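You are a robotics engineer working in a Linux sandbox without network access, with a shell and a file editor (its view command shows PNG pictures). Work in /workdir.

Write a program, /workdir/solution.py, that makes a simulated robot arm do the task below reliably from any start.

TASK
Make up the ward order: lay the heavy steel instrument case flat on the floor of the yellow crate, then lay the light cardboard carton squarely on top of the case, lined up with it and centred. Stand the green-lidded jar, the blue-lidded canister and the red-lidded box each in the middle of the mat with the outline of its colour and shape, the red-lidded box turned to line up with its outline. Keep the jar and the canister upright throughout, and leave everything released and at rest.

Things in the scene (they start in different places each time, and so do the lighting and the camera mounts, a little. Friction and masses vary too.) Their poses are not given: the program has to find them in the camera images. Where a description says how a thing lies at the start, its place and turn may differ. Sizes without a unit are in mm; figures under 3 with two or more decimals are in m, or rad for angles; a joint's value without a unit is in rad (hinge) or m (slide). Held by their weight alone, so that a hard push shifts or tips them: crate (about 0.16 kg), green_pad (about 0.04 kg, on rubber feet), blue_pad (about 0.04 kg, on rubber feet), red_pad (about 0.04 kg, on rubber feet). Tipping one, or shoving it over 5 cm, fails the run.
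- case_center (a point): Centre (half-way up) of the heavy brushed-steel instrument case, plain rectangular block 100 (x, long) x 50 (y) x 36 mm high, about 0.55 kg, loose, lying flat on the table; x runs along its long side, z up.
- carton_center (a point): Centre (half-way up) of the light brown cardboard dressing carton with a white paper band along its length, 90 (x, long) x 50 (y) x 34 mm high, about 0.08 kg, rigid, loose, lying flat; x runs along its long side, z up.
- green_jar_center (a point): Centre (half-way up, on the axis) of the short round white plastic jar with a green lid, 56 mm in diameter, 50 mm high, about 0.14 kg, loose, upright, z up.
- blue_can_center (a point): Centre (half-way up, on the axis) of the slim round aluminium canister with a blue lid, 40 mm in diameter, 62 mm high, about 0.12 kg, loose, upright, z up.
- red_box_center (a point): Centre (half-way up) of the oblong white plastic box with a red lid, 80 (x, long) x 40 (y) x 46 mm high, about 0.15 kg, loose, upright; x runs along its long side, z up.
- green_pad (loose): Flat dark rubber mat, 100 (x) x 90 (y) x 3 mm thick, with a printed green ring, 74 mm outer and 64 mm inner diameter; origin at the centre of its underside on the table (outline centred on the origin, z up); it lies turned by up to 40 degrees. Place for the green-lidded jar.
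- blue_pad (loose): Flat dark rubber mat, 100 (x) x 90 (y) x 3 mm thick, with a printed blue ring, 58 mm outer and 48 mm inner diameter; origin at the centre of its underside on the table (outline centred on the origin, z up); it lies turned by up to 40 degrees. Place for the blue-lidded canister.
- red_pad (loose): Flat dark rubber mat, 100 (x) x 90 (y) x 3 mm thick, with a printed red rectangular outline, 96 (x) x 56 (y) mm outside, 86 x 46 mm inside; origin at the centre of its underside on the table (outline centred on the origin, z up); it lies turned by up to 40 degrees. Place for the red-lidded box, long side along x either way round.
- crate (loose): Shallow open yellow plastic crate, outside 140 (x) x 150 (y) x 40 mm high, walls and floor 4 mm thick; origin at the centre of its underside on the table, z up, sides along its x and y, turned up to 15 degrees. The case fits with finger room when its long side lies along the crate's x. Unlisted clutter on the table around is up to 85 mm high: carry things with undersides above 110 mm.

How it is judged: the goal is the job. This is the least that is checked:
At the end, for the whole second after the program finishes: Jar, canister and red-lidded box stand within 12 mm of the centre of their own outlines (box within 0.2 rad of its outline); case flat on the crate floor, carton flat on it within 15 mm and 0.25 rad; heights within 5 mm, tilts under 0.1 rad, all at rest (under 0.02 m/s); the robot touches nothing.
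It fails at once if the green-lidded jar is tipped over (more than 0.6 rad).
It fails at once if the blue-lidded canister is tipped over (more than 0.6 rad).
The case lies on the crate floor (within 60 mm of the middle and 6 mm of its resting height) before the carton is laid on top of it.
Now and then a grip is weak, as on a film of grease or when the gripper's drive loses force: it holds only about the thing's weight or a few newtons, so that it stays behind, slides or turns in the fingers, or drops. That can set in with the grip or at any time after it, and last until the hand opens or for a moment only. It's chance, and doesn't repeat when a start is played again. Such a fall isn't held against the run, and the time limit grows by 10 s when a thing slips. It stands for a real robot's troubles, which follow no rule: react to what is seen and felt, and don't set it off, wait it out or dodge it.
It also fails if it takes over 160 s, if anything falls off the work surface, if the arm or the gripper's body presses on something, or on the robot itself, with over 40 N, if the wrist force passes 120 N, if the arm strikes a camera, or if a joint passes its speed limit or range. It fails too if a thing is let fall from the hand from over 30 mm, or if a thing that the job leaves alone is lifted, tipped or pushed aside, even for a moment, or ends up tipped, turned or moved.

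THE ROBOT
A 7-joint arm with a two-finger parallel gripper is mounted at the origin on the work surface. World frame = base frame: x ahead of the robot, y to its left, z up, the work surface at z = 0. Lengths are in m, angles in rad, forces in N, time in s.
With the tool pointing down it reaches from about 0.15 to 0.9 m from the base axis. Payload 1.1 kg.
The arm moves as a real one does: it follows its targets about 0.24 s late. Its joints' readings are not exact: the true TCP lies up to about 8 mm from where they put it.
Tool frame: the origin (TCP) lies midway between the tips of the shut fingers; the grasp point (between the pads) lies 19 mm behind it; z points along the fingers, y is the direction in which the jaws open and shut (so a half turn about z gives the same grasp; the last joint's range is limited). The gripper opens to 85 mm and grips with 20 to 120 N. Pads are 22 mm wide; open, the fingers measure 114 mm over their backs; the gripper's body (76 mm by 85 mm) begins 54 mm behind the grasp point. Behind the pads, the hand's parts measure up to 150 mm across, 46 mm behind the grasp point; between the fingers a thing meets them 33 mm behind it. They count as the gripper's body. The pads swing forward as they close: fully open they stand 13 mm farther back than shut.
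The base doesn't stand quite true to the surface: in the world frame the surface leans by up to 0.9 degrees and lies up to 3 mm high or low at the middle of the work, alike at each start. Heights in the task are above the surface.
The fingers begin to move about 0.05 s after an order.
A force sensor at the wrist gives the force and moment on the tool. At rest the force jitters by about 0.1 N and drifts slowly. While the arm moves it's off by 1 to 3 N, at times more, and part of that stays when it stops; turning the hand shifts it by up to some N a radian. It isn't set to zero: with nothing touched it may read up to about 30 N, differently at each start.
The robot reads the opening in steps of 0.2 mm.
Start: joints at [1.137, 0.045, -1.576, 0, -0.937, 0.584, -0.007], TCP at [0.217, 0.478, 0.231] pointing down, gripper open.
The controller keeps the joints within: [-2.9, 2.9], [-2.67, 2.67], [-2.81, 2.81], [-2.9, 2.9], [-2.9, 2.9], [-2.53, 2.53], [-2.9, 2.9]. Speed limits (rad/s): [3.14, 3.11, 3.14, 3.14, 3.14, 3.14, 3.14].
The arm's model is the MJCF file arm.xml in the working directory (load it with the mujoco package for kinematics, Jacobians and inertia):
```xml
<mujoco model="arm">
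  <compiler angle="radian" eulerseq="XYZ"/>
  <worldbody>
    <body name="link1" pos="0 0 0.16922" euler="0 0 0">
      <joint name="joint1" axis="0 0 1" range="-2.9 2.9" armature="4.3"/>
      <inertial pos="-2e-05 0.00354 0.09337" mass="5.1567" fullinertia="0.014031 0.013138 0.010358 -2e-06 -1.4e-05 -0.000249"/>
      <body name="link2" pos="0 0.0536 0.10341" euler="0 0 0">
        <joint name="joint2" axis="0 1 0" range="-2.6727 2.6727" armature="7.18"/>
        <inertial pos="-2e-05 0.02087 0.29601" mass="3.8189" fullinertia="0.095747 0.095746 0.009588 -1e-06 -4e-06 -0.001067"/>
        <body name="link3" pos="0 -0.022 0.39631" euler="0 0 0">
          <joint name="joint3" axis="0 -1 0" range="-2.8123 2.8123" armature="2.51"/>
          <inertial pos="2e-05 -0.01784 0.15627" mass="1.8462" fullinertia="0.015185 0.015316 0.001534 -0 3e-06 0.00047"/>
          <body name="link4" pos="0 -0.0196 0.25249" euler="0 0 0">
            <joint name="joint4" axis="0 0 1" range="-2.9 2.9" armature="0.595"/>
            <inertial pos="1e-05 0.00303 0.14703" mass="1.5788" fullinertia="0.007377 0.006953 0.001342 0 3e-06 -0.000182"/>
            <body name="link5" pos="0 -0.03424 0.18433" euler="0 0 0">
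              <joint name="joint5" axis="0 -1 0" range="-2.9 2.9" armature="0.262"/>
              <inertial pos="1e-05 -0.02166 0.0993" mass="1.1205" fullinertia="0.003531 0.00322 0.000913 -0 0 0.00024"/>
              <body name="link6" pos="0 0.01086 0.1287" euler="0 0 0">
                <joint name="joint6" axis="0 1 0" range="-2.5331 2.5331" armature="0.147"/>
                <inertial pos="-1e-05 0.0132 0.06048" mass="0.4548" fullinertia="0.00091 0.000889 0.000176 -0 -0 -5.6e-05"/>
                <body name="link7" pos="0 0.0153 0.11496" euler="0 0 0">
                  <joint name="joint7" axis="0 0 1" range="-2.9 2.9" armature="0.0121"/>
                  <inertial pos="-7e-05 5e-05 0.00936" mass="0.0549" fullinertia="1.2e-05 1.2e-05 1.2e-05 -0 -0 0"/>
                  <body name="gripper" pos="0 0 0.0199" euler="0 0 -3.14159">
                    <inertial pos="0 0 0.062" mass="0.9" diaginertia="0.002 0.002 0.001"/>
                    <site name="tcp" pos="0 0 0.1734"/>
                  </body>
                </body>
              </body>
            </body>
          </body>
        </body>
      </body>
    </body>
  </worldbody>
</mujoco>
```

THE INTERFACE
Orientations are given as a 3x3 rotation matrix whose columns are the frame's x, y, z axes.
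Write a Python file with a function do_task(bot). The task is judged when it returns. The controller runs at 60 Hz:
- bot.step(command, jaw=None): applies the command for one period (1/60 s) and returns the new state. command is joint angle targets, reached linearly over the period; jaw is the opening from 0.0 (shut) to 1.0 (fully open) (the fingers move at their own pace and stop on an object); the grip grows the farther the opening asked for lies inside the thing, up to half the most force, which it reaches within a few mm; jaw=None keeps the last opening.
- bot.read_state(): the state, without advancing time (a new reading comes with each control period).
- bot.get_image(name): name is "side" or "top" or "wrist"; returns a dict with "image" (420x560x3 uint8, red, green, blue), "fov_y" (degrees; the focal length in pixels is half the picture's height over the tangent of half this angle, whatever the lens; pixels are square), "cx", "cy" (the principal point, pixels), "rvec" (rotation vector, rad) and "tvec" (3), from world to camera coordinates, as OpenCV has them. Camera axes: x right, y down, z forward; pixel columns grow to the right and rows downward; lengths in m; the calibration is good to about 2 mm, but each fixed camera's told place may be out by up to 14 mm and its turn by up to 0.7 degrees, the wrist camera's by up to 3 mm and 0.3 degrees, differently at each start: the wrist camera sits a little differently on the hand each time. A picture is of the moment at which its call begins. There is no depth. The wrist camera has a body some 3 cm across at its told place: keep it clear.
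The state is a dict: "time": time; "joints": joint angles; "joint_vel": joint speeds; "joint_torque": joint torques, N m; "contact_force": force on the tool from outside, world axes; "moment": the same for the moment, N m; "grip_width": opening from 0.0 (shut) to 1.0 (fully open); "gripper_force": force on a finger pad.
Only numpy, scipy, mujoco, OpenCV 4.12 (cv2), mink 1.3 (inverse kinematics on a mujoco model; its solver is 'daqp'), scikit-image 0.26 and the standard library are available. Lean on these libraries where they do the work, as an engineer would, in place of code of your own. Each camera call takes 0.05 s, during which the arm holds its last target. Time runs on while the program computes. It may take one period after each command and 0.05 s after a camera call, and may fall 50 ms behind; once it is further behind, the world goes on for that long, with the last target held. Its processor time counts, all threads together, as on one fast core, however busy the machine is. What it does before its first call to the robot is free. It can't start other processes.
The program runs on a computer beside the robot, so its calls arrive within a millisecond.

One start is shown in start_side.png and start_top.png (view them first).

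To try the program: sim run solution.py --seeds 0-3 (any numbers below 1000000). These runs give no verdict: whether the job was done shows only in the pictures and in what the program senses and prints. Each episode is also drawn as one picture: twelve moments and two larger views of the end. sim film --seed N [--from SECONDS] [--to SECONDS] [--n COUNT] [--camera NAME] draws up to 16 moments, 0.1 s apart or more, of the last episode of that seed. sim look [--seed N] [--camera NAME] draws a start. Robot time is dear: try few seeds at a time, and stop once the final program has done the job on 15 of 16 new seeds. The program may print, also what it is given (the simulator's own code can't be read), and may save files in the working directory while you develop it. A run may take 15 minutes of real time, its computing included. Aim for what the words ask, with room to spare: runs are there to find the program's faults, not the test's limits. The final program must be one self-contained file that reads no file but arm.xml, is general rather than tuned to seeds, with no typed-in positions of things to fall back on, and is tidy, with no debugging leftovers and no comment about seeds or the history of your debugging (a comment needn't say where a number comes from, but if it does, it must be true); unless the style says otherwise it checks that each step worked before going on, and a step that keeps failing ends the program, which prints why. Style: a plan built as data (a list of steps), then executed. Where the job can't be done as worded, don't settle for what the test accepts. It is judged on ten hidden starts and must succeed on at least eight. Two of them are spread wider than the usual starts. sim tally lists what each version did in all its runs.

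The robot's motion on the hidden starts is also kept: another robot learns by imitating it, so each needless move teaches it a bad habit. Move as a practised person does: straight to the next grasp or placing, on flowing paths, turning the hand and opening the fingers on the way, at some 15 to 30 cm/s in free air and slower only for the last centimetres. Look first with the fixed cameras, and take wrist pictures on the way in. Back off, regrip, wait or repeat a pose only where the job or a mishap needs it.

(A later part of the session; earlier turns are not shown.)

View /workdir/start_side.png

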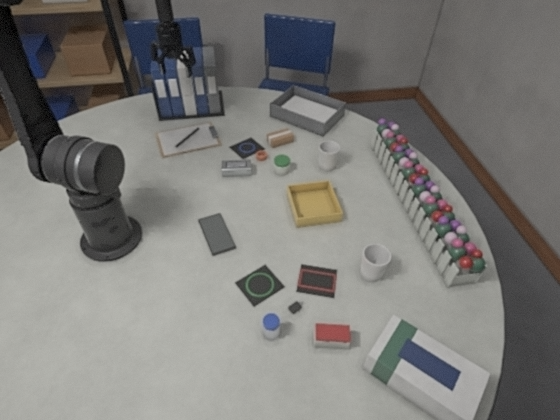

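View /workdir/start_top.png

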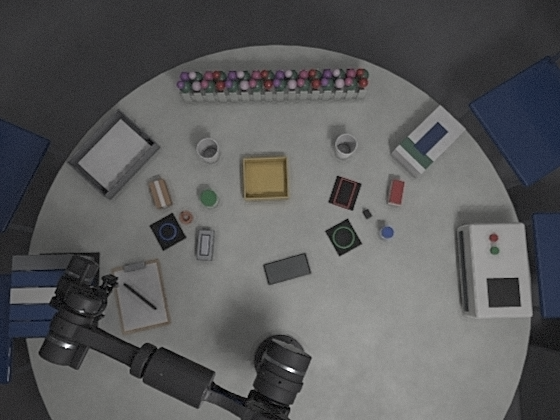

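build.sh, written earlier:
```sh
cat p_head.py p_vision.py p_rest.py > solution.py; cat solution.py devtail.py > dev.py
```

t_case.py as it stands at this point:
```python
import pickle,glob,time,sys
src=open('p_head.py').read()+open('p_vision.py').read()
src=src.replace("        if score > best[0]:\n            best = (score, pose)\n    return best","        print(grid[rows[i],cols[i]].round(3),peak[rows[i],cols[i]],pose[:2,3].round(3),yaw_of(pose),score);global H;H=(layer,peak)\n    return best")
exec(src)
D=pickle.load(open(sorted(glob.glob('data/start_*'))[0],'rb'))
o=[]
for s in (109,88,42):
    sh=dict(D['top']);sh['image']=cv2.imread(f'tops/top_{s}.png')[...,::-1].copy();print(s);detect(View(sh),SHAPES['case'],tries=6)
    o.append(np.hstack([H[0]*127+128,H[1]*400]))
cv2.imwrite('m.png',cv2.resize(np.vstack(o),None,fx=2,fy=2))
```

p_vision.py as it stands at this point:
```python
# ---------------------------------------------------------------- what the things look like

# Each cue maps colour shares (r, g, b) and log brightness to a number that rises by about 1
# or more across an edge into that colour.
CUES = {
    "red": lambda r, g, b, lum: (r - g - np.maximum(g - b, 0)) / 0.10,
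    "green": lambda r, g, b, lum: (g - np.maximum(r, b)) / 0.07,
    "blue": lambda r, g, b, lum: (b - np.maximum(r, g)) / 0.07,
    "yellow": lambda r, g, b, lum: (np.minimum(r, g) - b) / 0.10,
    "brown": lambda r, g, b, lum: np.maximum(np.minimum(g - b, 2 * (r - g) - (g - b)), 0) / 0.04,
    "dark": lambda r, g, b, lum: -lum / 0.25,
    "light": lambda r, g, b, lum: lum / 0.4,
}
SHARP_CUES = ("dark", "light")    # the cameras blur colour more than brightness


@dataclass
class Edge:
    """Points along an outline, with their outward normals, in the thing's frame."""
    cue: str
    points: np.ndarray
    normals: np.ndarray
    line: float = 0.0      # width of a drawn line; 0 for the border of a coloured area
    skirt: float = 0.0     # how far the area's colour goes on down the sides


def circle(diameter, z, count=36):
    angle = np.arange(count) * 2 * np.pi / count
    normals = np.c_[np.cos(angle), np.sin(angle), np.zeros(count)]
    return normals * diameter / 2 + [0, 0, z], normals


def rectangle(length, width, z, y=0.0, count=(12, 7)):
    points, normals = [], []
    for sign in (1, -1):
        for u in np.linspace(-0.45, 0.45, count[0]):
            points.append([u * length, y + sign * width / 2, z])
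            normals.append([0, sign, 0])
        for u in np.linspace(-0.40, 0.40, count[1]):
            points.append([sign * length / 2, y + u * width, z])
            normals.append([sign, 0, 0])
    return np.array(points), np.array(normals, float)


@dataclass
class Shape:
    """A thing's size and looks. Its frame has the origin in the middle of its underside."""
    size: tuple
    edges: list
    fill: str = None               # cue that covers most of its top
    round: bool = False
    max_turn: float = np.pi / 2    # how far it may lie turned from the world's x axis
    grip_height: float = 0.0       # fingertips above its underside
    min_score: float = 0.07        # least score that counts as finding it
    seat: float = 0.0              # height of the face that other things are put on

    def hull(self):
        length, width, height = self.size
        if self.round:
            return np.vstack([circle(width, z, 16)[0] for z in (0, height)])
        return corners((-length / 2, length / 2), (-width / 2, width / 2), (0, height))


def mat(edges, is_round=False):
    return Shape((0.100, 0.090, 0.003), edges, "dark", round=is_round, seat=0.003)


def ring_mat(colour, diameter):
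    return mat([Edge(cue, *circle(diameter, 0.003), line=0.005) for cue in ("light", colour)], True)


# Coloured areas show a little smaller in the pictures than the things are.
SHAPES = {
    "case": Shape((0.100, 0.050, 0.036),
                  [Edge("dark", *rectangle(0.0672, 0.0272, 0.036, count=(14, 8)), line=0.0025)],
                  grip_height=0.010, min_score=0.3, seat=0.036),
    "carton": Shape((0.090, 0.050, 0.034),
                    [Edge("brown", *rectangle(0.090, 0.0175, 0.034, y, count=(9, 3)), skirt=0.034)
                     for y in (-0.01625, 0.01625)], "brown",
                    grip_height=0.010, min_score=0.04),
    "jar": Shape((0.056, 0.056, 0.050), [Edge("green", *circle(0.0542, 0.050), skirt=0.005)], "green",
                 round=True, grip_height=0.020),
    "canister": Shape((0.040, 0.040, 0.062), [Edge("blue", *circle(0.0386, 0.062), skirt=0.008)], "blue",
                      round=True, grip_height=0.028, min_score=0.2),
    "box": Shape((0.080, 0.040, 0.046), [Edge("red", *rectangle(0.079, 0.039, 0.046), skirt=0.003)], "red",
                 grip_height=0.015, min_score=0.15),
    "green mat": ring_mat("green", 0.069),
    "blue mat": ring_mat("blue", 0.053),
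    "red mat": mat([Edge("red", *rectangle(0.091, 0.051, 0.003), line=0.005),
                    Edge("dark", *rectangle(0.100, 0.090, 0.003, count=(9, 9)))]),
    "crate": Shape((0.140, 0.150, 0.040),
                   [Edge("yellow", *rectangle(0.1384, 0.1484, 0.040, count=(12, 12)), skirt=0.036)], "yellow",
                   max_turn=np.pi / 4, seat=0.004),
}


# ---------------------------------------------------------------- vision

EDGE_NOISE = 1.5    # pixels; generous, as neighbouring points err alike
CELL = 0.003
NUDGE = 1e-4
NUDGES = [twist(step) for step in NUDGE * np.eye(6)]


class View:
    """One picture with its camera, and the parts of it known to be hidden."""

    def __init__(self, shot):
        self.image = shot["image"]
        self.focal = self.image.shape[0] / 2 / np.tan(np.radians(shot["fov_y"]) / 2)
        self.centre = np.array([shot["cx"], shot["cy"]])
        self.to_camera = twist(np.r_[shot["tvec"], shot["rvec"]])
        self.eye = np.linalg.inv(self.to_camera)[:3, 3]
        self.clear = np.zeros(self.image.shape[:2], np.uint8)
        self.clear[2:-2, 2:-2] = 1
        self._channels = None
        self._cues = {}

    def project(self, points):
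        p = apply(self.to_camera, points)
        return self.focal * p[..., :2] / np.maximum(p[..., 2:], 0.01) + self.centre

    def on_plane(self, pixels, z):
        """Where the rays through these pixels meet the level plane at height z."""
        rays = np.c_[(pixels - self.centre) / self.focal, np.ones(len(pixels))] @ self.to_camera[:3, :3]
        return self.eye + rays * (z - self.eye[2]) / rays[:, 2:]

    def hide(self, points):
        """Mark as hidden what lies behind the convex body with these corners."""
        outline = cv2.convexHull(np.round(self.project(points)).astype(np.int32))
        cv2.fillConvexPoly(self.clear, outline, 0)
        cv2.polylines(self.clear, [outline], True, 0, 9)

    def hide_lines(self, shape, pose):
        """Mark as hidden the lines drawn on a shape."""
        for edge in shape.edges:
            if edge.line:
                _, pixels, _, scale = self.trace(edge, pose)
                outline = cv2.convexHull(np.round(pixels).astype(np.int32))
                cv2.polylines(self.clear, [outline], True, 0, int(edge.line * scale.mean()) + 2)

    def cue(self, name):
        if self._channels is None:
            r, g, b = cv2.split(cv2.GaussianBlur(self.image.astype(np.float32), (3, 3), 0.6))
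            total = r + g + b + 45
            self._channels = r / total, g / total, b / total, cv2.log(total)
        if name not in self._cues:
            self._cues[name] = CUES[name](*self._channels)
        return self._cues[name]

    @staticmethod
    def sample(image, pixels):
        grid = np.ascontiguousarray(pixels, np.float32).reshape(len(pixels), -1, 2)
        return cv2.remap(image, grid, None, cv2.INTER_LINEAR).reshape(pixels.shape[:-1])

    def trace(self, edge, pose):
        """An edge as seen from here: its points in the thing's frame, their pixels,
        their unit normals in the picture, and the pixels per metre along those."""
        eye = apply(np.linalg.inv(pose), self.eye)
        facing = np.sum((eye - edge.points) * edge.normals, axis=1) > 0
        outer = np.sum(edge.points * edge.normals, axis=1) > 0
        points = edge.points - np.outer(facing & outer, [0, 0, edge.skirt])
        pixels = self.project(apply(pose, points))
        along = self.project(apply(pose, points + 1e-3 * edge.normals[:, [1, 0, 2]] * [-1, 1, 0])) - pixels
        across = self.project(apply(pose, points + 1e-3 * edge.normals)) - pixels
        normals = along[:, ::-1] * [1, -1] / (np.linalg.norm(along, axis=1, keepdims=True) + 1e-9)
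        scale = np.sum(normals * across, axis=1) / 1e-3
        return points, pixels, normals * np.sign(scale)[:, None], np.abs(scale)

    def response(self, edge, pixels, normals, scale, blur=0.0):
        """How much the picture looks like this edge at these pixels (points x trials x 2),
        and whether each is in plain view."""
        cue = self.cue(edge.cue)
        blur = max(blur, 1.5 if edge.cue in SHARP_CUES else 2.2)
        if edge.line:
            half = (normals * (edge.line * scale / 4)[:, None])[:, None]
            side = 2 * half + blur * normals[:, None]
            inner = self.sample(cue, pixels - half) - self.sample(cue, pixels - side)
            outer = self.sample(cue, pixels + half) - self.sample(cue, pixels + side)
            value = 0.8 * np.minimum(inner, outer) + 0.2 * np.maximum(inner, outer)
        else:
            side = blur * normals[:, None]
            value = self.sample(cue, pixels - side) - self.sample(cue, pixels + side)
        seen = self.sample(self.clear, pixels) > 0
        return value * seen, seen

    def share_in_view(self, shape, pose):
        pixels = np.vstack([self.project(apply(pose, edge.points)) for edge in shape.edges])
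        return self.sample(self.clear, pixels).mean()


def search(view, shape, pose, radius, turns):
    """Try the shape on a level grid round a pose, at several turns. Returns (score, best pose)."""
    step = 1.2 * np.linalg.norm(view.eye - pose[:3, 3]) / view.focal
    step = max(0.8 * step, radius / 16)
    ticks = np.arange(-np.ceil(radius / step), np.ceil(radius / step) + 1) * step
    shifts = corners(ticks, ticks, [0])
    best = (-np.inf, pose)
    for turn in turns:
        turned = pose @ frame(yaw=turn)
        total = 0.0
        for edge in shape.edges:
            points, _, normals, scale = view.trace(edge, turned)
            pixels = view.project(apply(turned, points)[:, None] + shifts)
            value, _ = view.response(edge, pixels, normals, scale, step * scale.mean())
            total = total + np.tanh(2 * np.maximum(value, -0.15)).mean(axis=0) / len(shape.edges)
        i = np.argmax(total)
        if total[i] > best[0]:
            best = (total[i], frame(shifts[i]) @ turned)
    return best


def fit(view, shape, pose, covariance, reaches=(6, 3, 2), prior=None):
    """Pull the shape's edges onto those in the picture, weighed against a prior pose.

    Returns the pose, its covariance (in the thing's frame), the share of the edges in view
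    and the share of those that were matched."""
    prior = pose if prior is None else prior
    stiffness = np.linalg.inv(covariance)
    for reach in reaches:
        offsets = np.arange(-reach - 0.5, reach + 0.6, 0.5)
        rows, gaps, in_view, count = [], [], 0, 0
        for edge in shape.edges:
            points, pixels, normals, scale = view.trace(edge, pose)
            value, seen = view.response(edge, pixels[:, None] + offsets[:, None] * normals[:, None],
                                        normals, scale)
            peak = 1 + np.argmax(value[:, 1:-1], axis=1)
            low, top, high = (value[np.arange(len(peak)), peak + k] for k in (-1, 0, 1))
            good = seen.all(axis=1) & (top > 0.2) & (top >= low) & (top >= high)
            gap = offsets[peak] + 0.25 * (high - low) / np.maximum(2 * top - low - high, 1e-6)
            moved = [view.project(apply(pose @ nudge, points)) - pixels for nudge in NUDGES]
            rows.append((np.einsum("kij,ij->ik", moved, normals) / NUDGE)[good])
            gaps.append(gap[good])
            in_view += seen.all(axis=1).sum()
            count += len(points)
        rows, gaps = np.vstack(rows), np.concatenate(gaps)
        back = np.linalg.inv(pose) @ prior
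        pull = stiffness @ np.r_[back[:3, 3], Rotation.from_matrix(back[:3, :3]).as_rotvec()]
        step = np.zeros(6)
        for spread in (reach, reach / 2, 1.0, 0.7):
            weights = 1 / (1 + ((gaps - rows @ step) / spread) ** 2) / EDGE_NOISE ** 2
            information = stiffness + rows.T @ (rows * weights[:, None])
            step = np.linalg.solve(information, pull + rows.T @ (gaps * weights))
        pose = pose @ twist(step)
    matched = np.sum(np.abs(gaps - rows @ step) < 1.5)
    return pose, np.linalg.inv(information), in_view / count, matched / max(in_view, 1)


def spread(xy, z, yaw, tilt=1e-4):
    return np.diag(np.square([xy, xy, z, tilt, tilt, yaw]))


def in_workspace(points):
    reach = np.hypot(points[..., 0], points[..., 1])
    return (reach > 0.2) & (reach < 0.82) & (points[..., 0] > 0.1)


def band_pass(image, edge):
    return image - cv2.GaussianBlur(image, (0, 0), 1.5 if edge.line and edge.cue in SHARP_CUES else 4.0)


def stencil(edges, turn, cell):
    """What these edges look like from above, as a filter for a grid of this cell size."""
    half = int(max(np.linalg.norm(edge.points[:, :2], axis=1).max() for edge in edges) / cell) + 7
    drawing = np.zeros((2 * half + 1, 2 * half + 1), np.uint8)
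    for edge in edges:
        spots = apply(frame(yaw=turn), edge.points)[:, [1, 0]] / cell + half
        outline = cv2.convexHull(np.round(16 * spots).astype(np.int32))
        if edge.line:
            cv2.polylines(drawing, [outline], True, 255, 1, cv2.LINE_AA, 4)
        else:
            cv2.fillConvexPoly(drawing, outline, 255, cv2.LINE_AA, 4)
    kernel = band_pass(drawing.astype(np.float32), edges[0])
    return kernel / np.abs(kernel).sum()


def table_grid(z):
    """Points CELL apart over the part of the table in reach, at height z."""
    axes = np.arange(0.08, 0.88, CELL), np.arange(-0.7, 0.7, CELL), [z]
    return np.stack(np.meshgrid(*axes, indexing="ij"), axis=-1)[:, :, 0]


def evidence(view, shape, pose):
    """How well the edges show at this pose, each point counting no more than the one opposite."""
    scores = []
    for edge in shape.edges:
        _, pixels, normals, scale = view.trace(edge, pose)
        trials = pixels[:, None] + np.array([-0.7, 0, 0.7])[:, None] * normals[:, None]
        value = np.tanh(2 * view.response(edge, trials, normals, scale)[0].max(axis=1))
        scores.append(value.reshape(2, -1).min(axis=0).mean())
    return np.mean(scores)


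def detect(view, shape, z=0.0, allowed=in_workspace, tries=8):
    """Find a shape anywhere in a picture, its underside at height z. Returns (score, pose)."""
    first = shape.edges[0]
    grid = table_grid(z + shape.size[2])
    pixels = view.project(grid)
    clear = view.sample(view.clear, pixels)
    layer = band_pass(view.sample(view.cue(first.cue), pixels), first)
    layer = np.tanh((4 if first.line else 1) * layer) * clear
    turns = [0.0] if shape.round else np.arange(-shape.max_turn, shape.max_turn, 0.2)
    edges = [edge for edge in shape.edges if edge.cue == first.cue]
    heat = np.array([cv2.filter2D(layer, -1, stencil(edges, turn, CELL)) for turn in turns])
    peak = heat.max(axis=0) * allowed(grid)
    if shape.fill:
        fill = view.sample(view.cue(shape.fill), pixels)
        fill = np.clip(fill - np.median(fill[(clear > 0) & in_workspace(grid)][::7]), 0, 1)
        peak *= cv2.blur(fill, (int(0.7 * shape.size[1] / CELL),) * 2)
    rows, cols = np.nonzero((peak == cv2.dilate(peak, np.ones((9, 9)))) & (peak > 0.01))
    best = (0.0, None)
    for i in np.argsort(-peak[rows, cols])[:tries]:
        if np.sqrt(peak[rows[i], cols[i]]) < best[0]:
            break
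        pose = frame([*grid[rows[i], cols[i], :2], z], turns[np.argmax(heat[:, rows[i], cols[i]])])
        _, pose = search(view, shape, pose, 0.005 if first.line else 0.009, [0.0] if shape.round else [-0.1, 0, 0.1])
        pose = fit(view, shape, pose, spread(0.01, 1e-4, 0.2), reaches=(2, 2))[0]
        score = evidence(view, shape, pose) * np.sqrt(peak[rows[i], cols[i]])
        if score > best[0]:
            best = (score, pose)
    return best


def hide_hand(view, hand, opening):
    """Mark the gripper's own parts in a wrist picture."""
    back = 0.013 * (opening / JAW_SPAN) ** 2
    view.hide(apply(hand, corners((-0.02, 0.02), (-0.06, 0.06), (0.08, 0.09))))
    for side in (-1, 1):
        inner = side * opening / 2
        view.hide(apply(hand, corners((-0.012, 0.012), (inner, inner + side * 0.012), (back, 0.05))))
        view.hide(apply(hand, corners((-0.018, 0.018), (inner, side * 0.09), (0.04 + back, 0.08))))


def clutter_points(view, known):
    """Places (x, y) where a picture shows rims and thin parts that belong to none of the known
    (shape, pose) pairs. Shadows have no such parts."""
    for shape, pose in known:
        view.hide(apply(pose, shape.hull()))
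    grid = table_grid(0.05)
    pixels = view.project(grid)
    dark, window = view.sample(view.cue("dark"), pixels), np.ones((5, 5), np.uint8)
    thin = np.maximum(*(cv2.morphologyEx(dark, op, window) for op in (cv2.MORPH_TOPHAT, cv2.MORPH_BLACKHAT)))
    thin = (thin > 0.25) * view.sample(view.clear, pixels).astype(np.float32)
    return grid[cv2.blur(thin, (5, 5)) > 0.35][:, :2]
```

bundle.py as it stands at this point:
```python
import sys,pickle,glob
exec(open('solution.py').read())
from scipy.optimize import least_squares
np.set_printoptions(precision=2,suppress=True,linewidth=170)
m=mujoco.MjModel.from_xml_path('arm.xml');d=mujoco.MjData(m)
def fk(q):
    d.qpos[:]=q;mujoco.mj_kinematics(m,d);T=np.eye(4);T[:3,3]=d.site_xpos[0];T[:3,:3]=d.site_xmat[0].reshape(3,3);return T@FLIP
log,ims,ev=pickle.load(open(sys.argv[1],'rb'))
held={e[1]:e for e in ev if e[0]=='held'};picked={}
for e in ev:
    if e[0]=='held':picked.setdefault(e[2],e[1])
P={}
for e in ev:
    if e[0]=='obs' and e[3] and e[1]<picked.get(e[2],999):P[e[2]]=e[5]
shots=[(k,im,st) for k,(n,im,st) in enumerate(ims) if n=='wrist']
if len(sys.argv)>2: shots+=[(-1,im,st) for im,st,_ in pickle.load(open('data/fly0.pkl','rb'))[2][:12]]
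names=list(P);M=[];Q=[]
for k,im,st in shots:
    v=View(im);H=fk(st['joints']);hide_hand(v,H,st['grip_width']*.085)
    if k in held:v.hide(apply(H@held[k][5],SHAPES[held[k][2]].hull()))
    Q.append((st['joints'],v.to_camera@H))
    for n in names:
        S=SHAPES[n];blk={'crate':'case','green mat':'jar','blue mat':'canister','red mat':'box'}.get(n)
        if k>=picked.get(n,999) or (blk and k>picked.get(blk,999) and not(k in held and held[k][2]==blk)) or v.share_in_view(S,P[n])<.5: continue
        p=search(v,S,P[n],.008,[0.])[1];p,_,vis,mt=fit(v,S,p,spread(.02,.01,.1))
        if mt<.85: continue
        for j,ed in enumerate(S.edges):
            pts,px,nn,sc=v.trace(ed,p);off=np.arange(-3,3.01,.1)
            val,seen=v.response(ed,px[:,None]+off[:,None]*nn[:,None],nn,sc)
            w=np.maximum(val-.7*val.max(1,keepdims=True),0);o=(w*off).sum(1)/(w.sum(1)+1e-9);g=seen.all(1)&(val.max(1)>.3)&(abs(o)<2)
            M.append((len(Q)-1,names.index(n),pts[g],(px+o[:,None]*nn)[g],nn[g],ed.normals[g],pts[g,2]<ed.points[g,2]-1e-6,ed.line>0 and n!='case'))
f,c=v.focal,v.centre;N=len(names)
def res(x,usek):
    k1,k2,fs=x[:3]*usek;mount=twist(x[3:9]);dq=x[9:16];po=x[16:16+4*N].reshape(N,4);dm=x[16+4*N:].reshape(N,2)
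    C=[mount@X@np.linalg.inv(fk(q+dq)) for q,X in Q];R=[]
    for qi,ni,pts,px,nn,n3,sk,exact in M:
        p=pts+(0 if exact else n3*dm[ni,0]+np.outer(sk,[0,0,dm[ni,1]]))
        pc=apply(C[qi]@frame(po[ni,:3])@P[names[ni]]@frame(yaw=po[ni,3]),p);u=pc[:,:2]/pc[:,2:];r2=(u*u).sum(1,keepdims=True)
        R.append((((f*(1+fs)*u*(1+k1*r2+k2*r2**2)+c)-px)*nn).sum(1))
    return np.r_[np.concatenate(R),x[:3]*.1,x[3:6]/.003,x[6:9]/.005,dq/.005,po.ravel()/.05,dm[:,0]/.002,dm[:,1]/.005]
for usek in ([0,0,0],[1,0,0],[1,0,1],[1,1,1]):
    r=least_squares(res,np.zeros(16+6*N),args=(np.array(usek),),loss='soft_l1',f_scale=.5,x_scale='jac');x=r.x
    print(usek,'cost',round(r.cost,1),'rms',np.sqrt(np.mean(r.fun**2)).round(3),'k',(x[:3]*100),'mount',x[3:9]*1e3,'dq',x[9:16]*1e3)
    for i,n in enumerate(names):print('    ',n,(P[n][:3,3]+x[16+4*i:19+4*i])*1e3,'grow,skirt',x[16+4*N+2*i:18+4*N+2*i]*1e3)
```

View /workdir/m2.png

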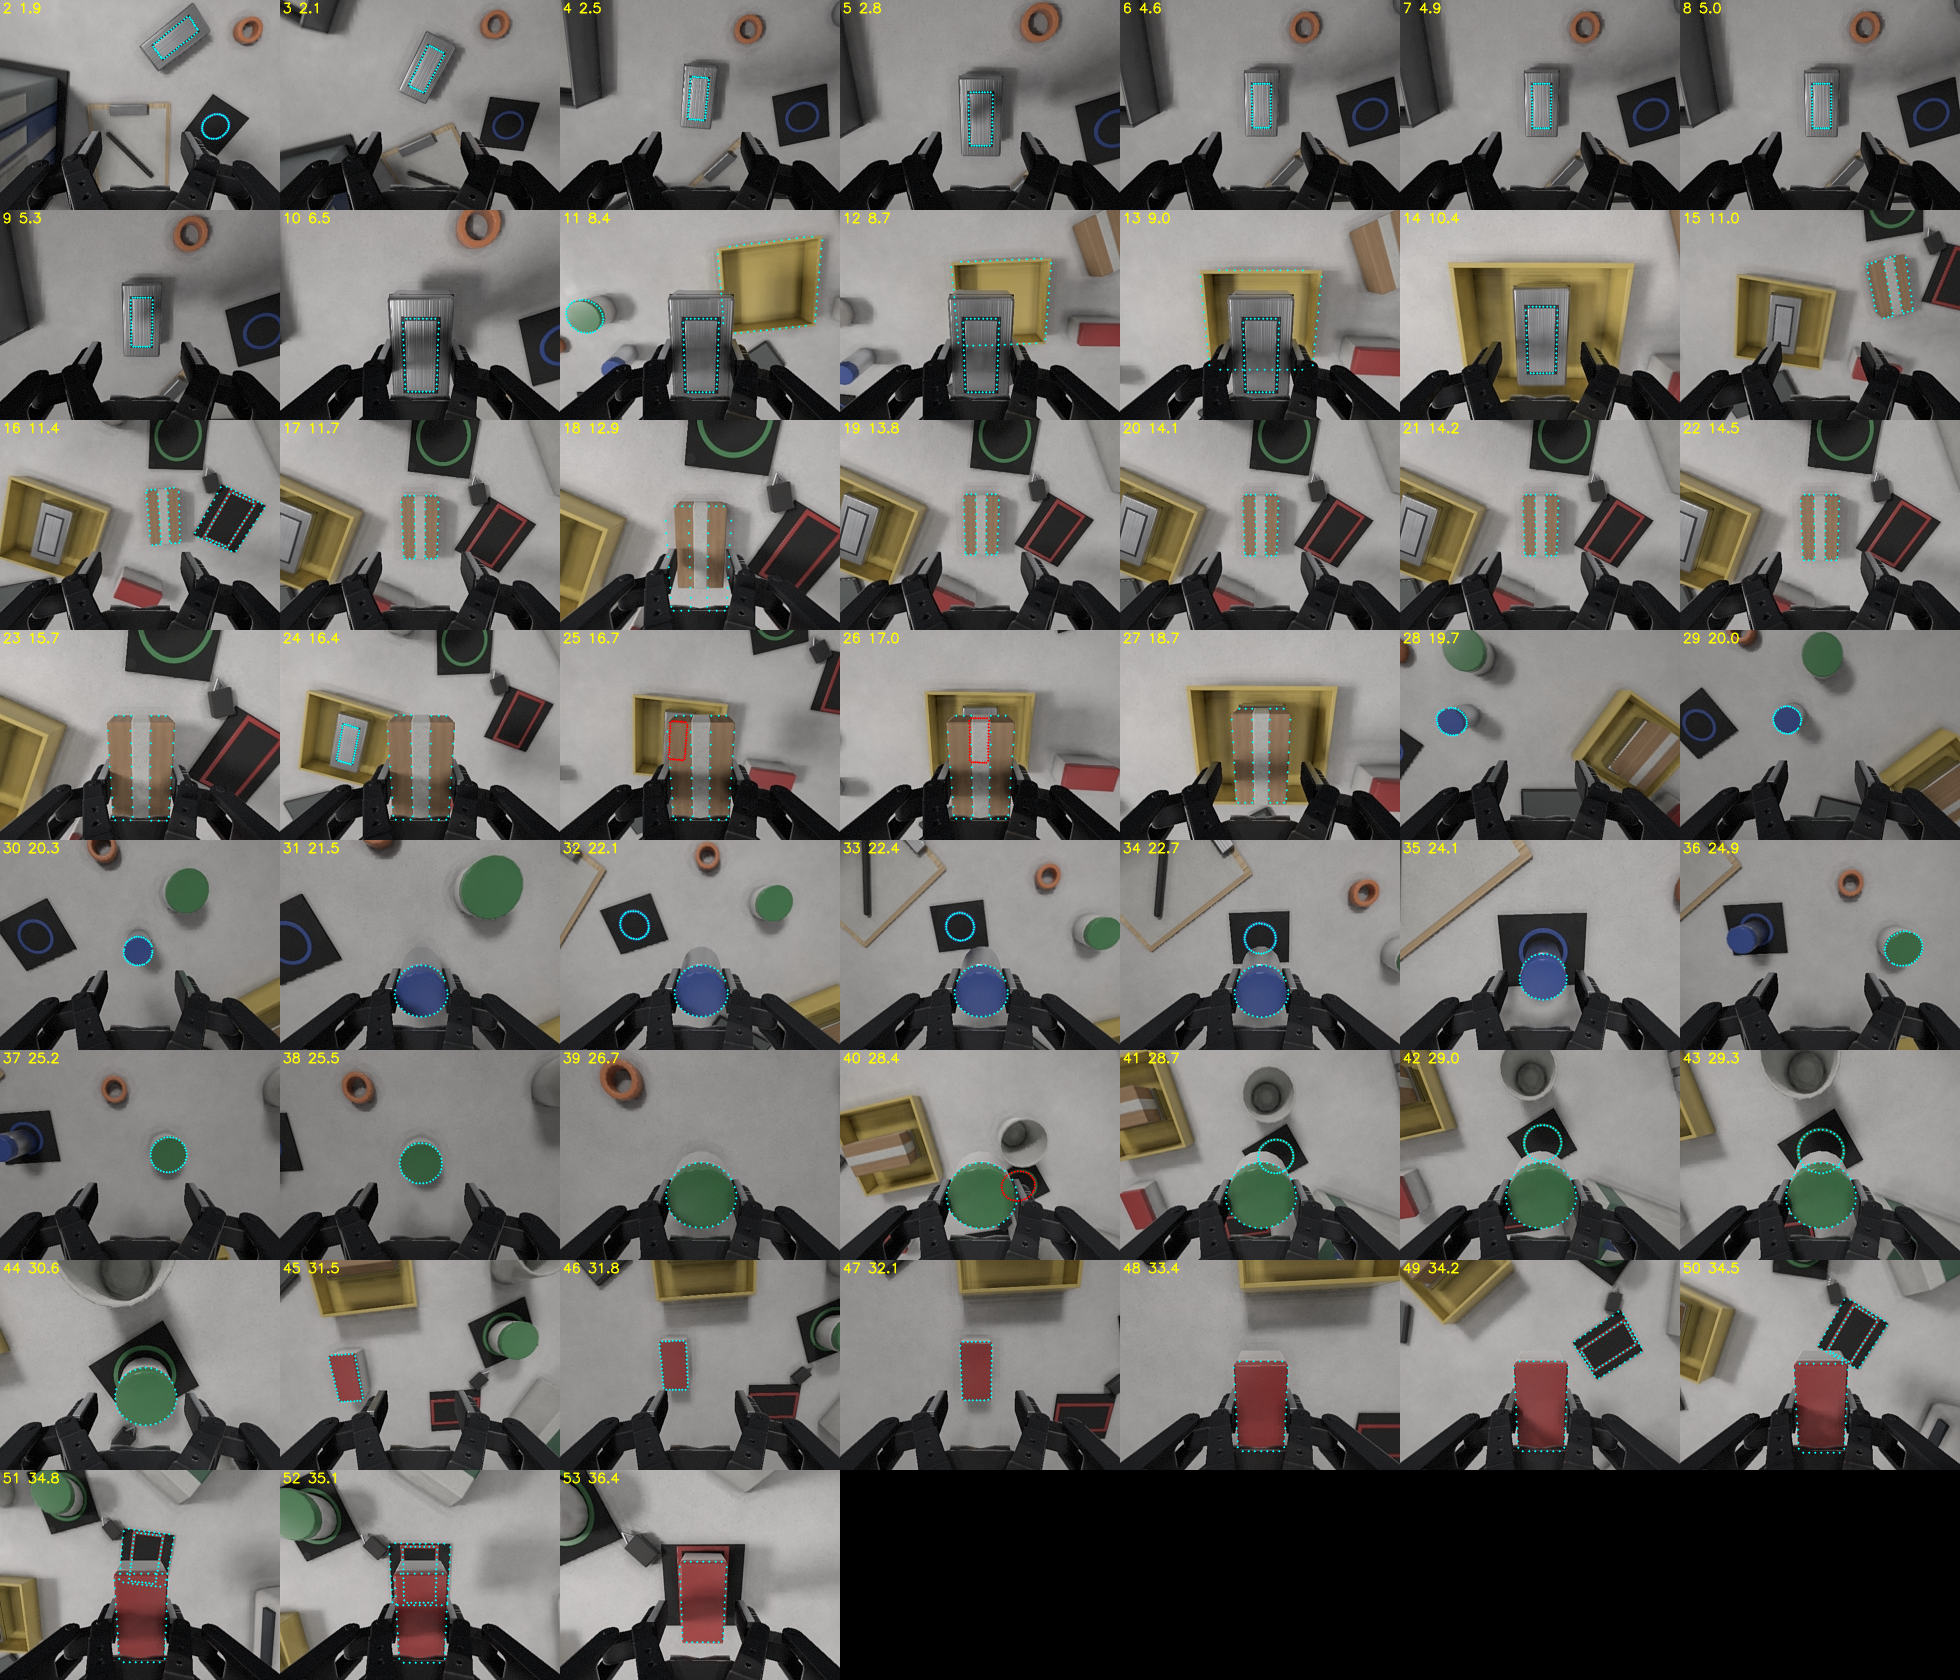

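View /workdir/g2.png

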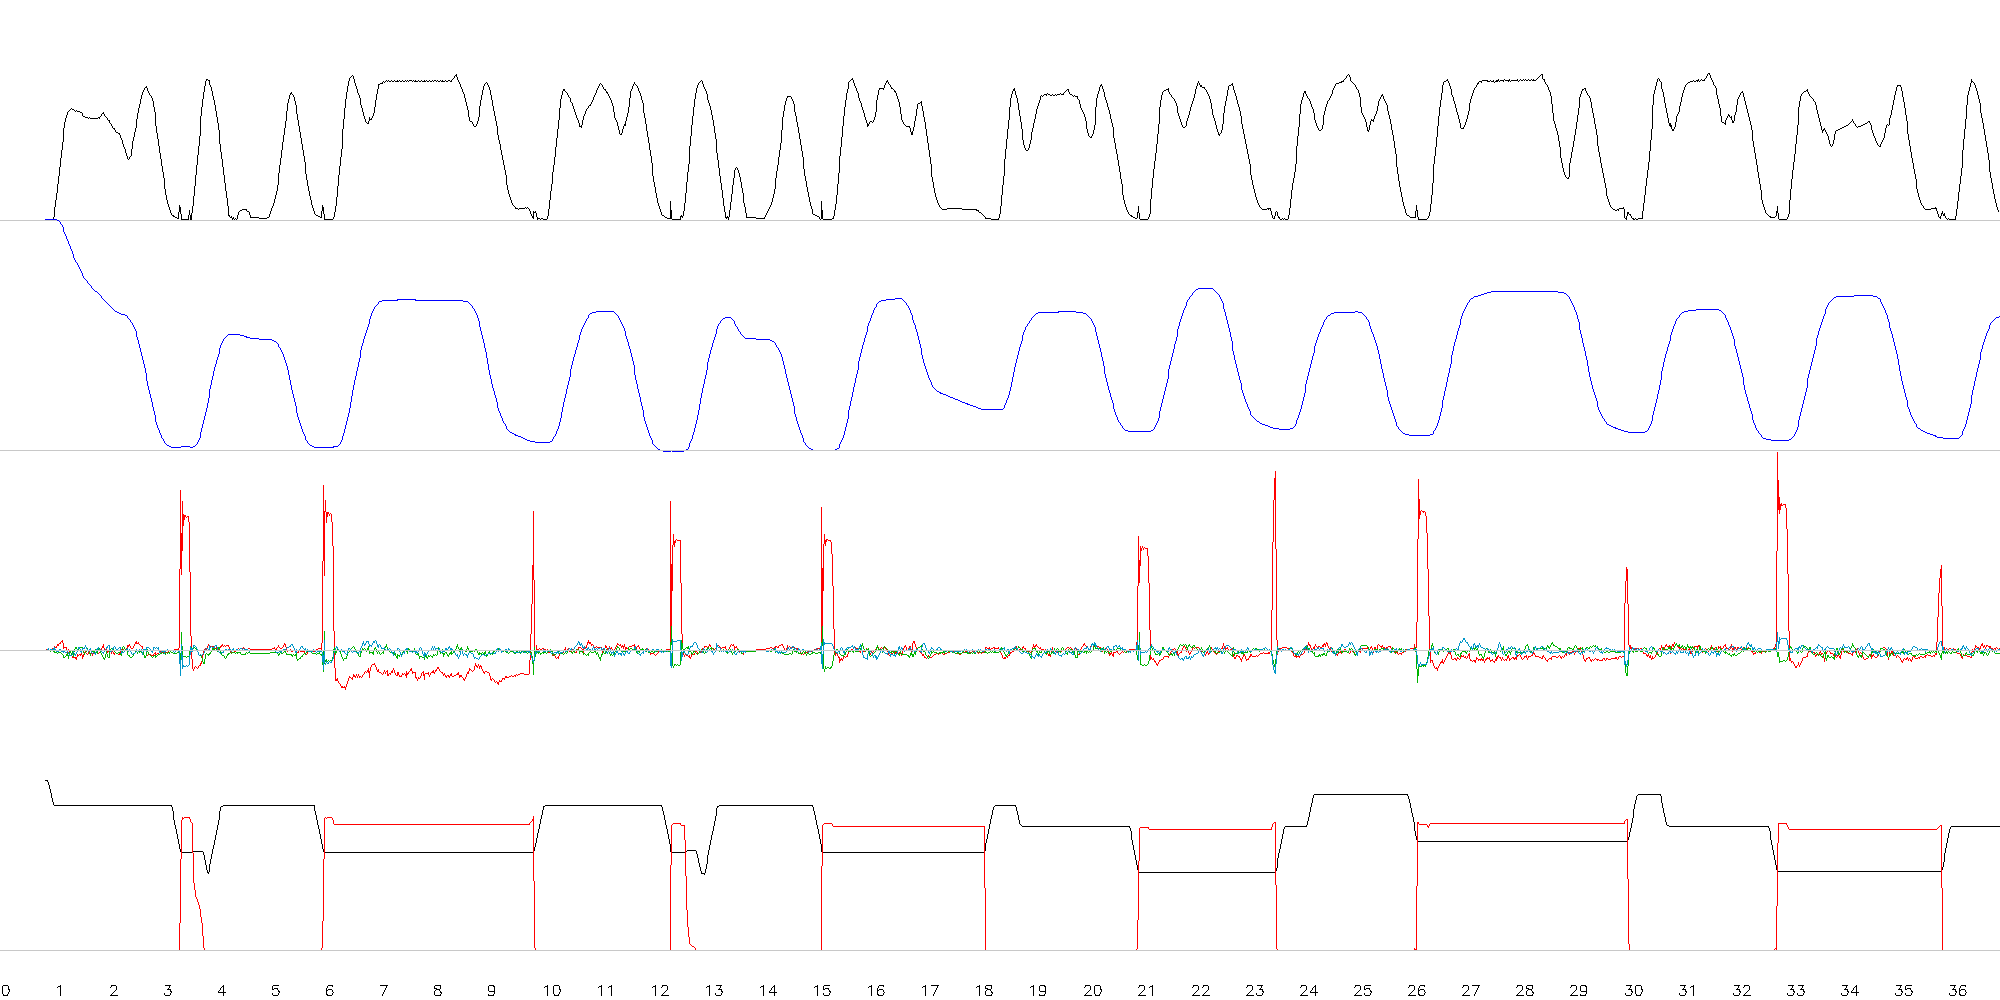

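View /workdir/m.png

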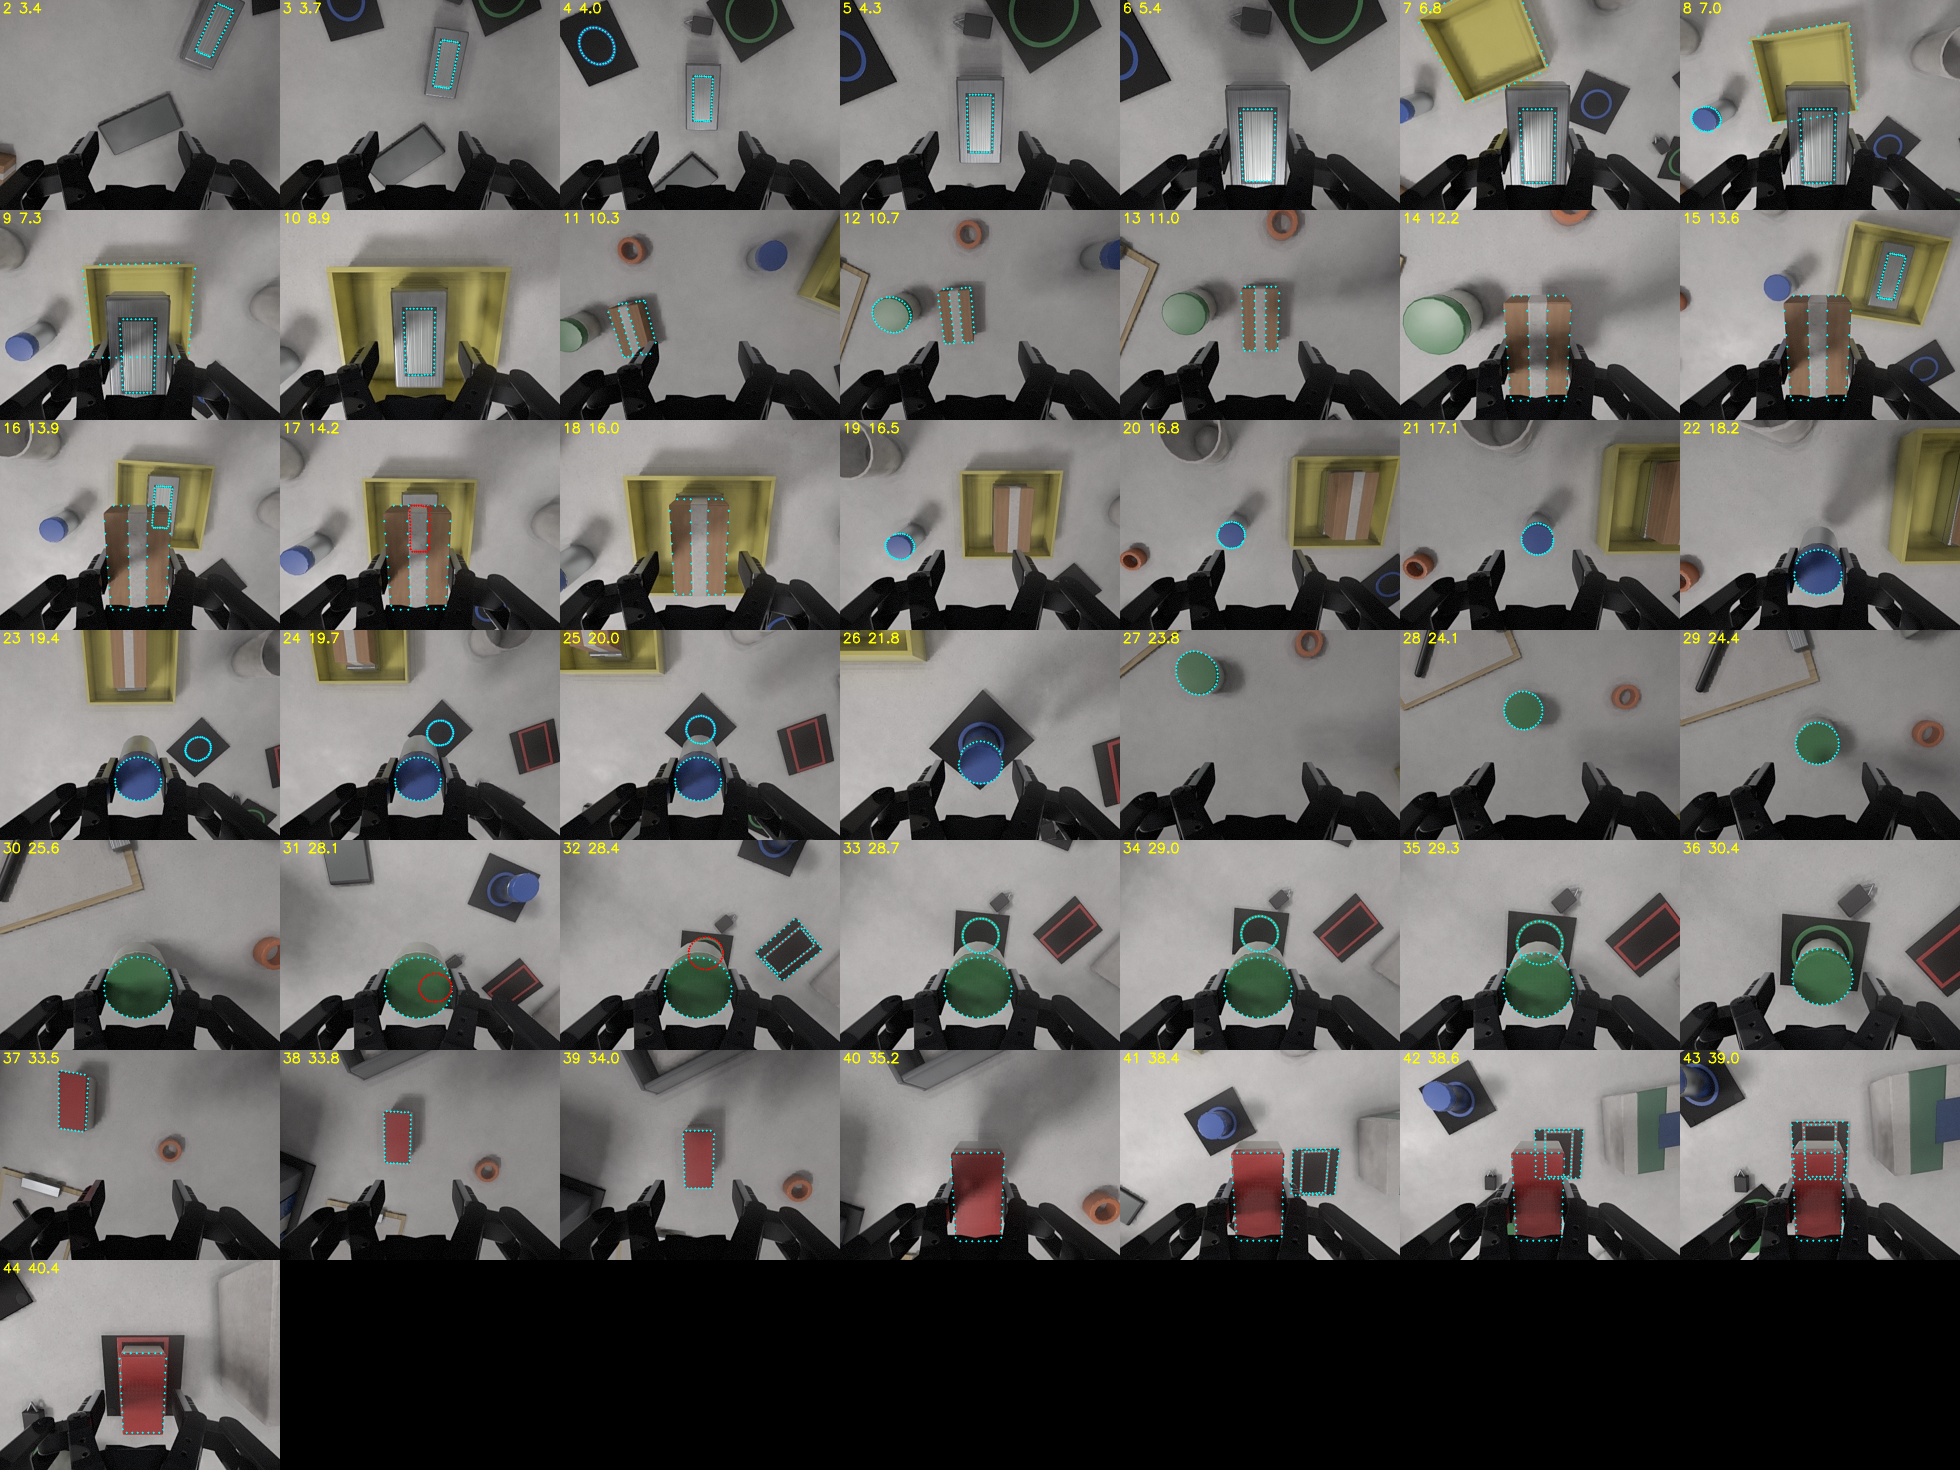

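```bash
cd /workdir; python - <<'E'
s=open('p_vision.py').read()
s=s.replace('''            value, seen = view.response(edge, pixels[:, None] + offsets[:, None] * normals[:, None],
                                        normals, scale)
''','''            value, seen = view.profile(edge, pixels, normals, scale, offsets)
''')
s=s.replace('''    def share_in_view(''','''    def profile(self, edge, pixels, normals, scale, offsets):
        """The response at these offsets across an edge. Colour tells which edge it is,
        and the sharper step in brightness just where it lies."""
        trials = pixels[:, None] + offsets[:, None] * normals[:, None]
        value, seen = self.response(edge, trials, normals, scale)
        if not edge.line and edge.cue not in SHARP_CUES:
            dark, side = self.cue("dark"), 0.8 * normals[:, None]
            step = np.abs(self.sample(dark, trials - side) - self.sample(dark, trials + side))
            value = value * (0.3 + step) / (0.3 + step.max(axis=1, keepdims=True))
        return value, seen

    def share_in_view(''')
s=s.replace('circle(0.0542,','circle(0.056,').replace('circle(0.0386,','circle(0.040,').replace('rectangle(0.079, 0.039,','rectangle(0.080, 0.040,').replace('0.1384, 0.1484','0.140, 0.150').replace('skirt=0.036','skirt=0.040').replace('''# Coloured areas show a little smaller in the pictures than the things are.
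''','')
open('p_vision.py','w').write(s)
b=open('bundle.py').read()
b=b.replace('v.response(ed,px[:,None]+off[:,None]*nn[:,None],nn,sc)','v.profile(ed,px,nn,sc,off)').replace('([0,0,0],[1,0,0],[1,0,1],[1,1,1])','([0,0,0],)').replace("val-.7*","val-.85*")
b=b.replace("names=list(P)","names=list(P)\nfor n in picked: picked[n]=min(picked[n],999)\nnames=list(P)")
open('bundle.py','w').write(b)
E
sh build.sh; export OPENBLAS_NUM_THREADS=1; python bundle.py data/run_70280185180.pkl fly; for f in 257479760786 253398946627 263968775847; do python bundle.py data/run_$f.pkl; done
```

```text
[0, 0, 0] cost 200.3 rms 0.519 k [0. 0. 0.] mount [ 2.03  1.45  1.31 -2.13 -2.68 -2.93] dq [-0.21 -7.51  7.98  0.86 -0.06 -0.94  1.13]
     case [ 607.23 -328.33    4.14] grow,skirt [-0.09  0.  ]
     canister [ 468.21 -223.93    3.09] grow,skirt [-0.8  -4.08]
     jar [ 463.79 -324.54    2.79] grow,skirt [-0.74 -7.1 ]
     crate [651.97 -38.23   3.12] grow,skirt [ -2.12 -14.81]
     carton [ 350.67 -271.09    1.38] grow,skirt [0.24 3.02]
     green mat [647.31 292.24   2.92] grow,skirt [-0. -0.]
     box [534.55 138.11   1.06] grow,skirt [-0.7  -6.09]
     blue mat [428.39 374.31   3.22] grow,skirt [0. 0.]
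     red mat [452.46 217.58   2.4 ] grow,skirt [0. 0.]
[0, 0, 0] cost 145.8 rms 0.592 k [0. 0. 0.] mount [-1.08  1.65 -0.37 -2.02 -1.22 -1.66] dq [-0.1  -3.99  7.35  1.39  0.69 -2.85  1.33]
     case [ 376.47 -232.34   -0.2 ] grow,skirt [-0.15 -0.  ]
     blue mat [ 548.82 -189.95   -0.46] grow,skirt [0. 0.]
     crate [684.61 -22.41  -3.16] grow,skirt [-1.59  0.91]
     canister [605.59 133.53  -3.24] grow,skirt [-1.09 -5.45]
     carton [387.57 245.22  -3.84] grow,skirt [0.07 2.12]
     jar [334.   325.34  -1.82] grow,skirt [-0.68  0.89]
     red mat [ 560.64 -394.97   -0.41] grow,skirt [0.24 0.  ]
     green mat [ 394.86 -367.43    1.12] grow,skirt [ 0. -0.]
     box [493.27 479.23  -3.92] grow,skirt [-0.38 -4.36]
[0, 0, 0] cost 145.1 rms 0.62 k [0. 0. 0.] mount [ 0.19  0.77 -0.65  0.98  1.24 -2.04] dq [ 0.24 -5.83  2.92  0.68  0.19 -7.05  2.57]
     case [549.36 356.01  -4.99] grow,skirt [-0.11  0.  ]
     crate [695.46 -24.65  -6.98] grow,skirt [-1.43  2.68]
     carton [474.73 -99.81  -7.34] grow,skirt [0.1  3.33]
     canister [ 495.35 -217.08   -6.4 ] grow,skirt [-0.82 -4.73]
     blue mat [458.11 120.46  -4.8 ] grow,skirt [-0.  0.]
     box [572.9  216.5   -7.35] grow,skirt [-0.37  0.47]
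     red mat [ 579.26 -339.29   -4.41] grow,skirt [ 0.41 -0.  ]
     jar [ 496.8  -424.34   -4.52] grow,skirt [-0.76 -0.64]
     green mat [355.37 318.93  -4.28] grow,skirt [0. 0.]
[0, 0, 0] cost 175.7 rms 0.658 k [0. 0. 0.] mount [ 0.73 -0.18 -0.38 -3.18 -0.14 -1.82] dq [ 0.16 -3.93  5.52  0.02  8.99  4.67  1.42]
     case [ 434.53 -255.81    0.4 ] grow,skirt [-0.05 -0.  ]
     green mat [ 442.03 -362.19    1.1 ] grow,skirt [-0. -0.]
     jar [ 560.06 -314.7    -0.74] grow,skirt [-0.69 -7.8 ]
     crate [488.58 -35.83  -1.51] grow,skirt [-1.66  1.62]
     carton [649.24 239.49  -3.3 ] grow,skirt [0.08 2.97]
     canister [ 392.09 -167.     -0.68] grow,skirt [-0.83 -4.64]
     blue mat [411.42 140.55  -0.25] grow,skirt [-0. -0.]
     box [418.5  336.39  -2.74] grow,skirt [-0.43 -2.89]
     red mat [532.11 386.76  -1.07] grow,skirt [0. 0.]
```

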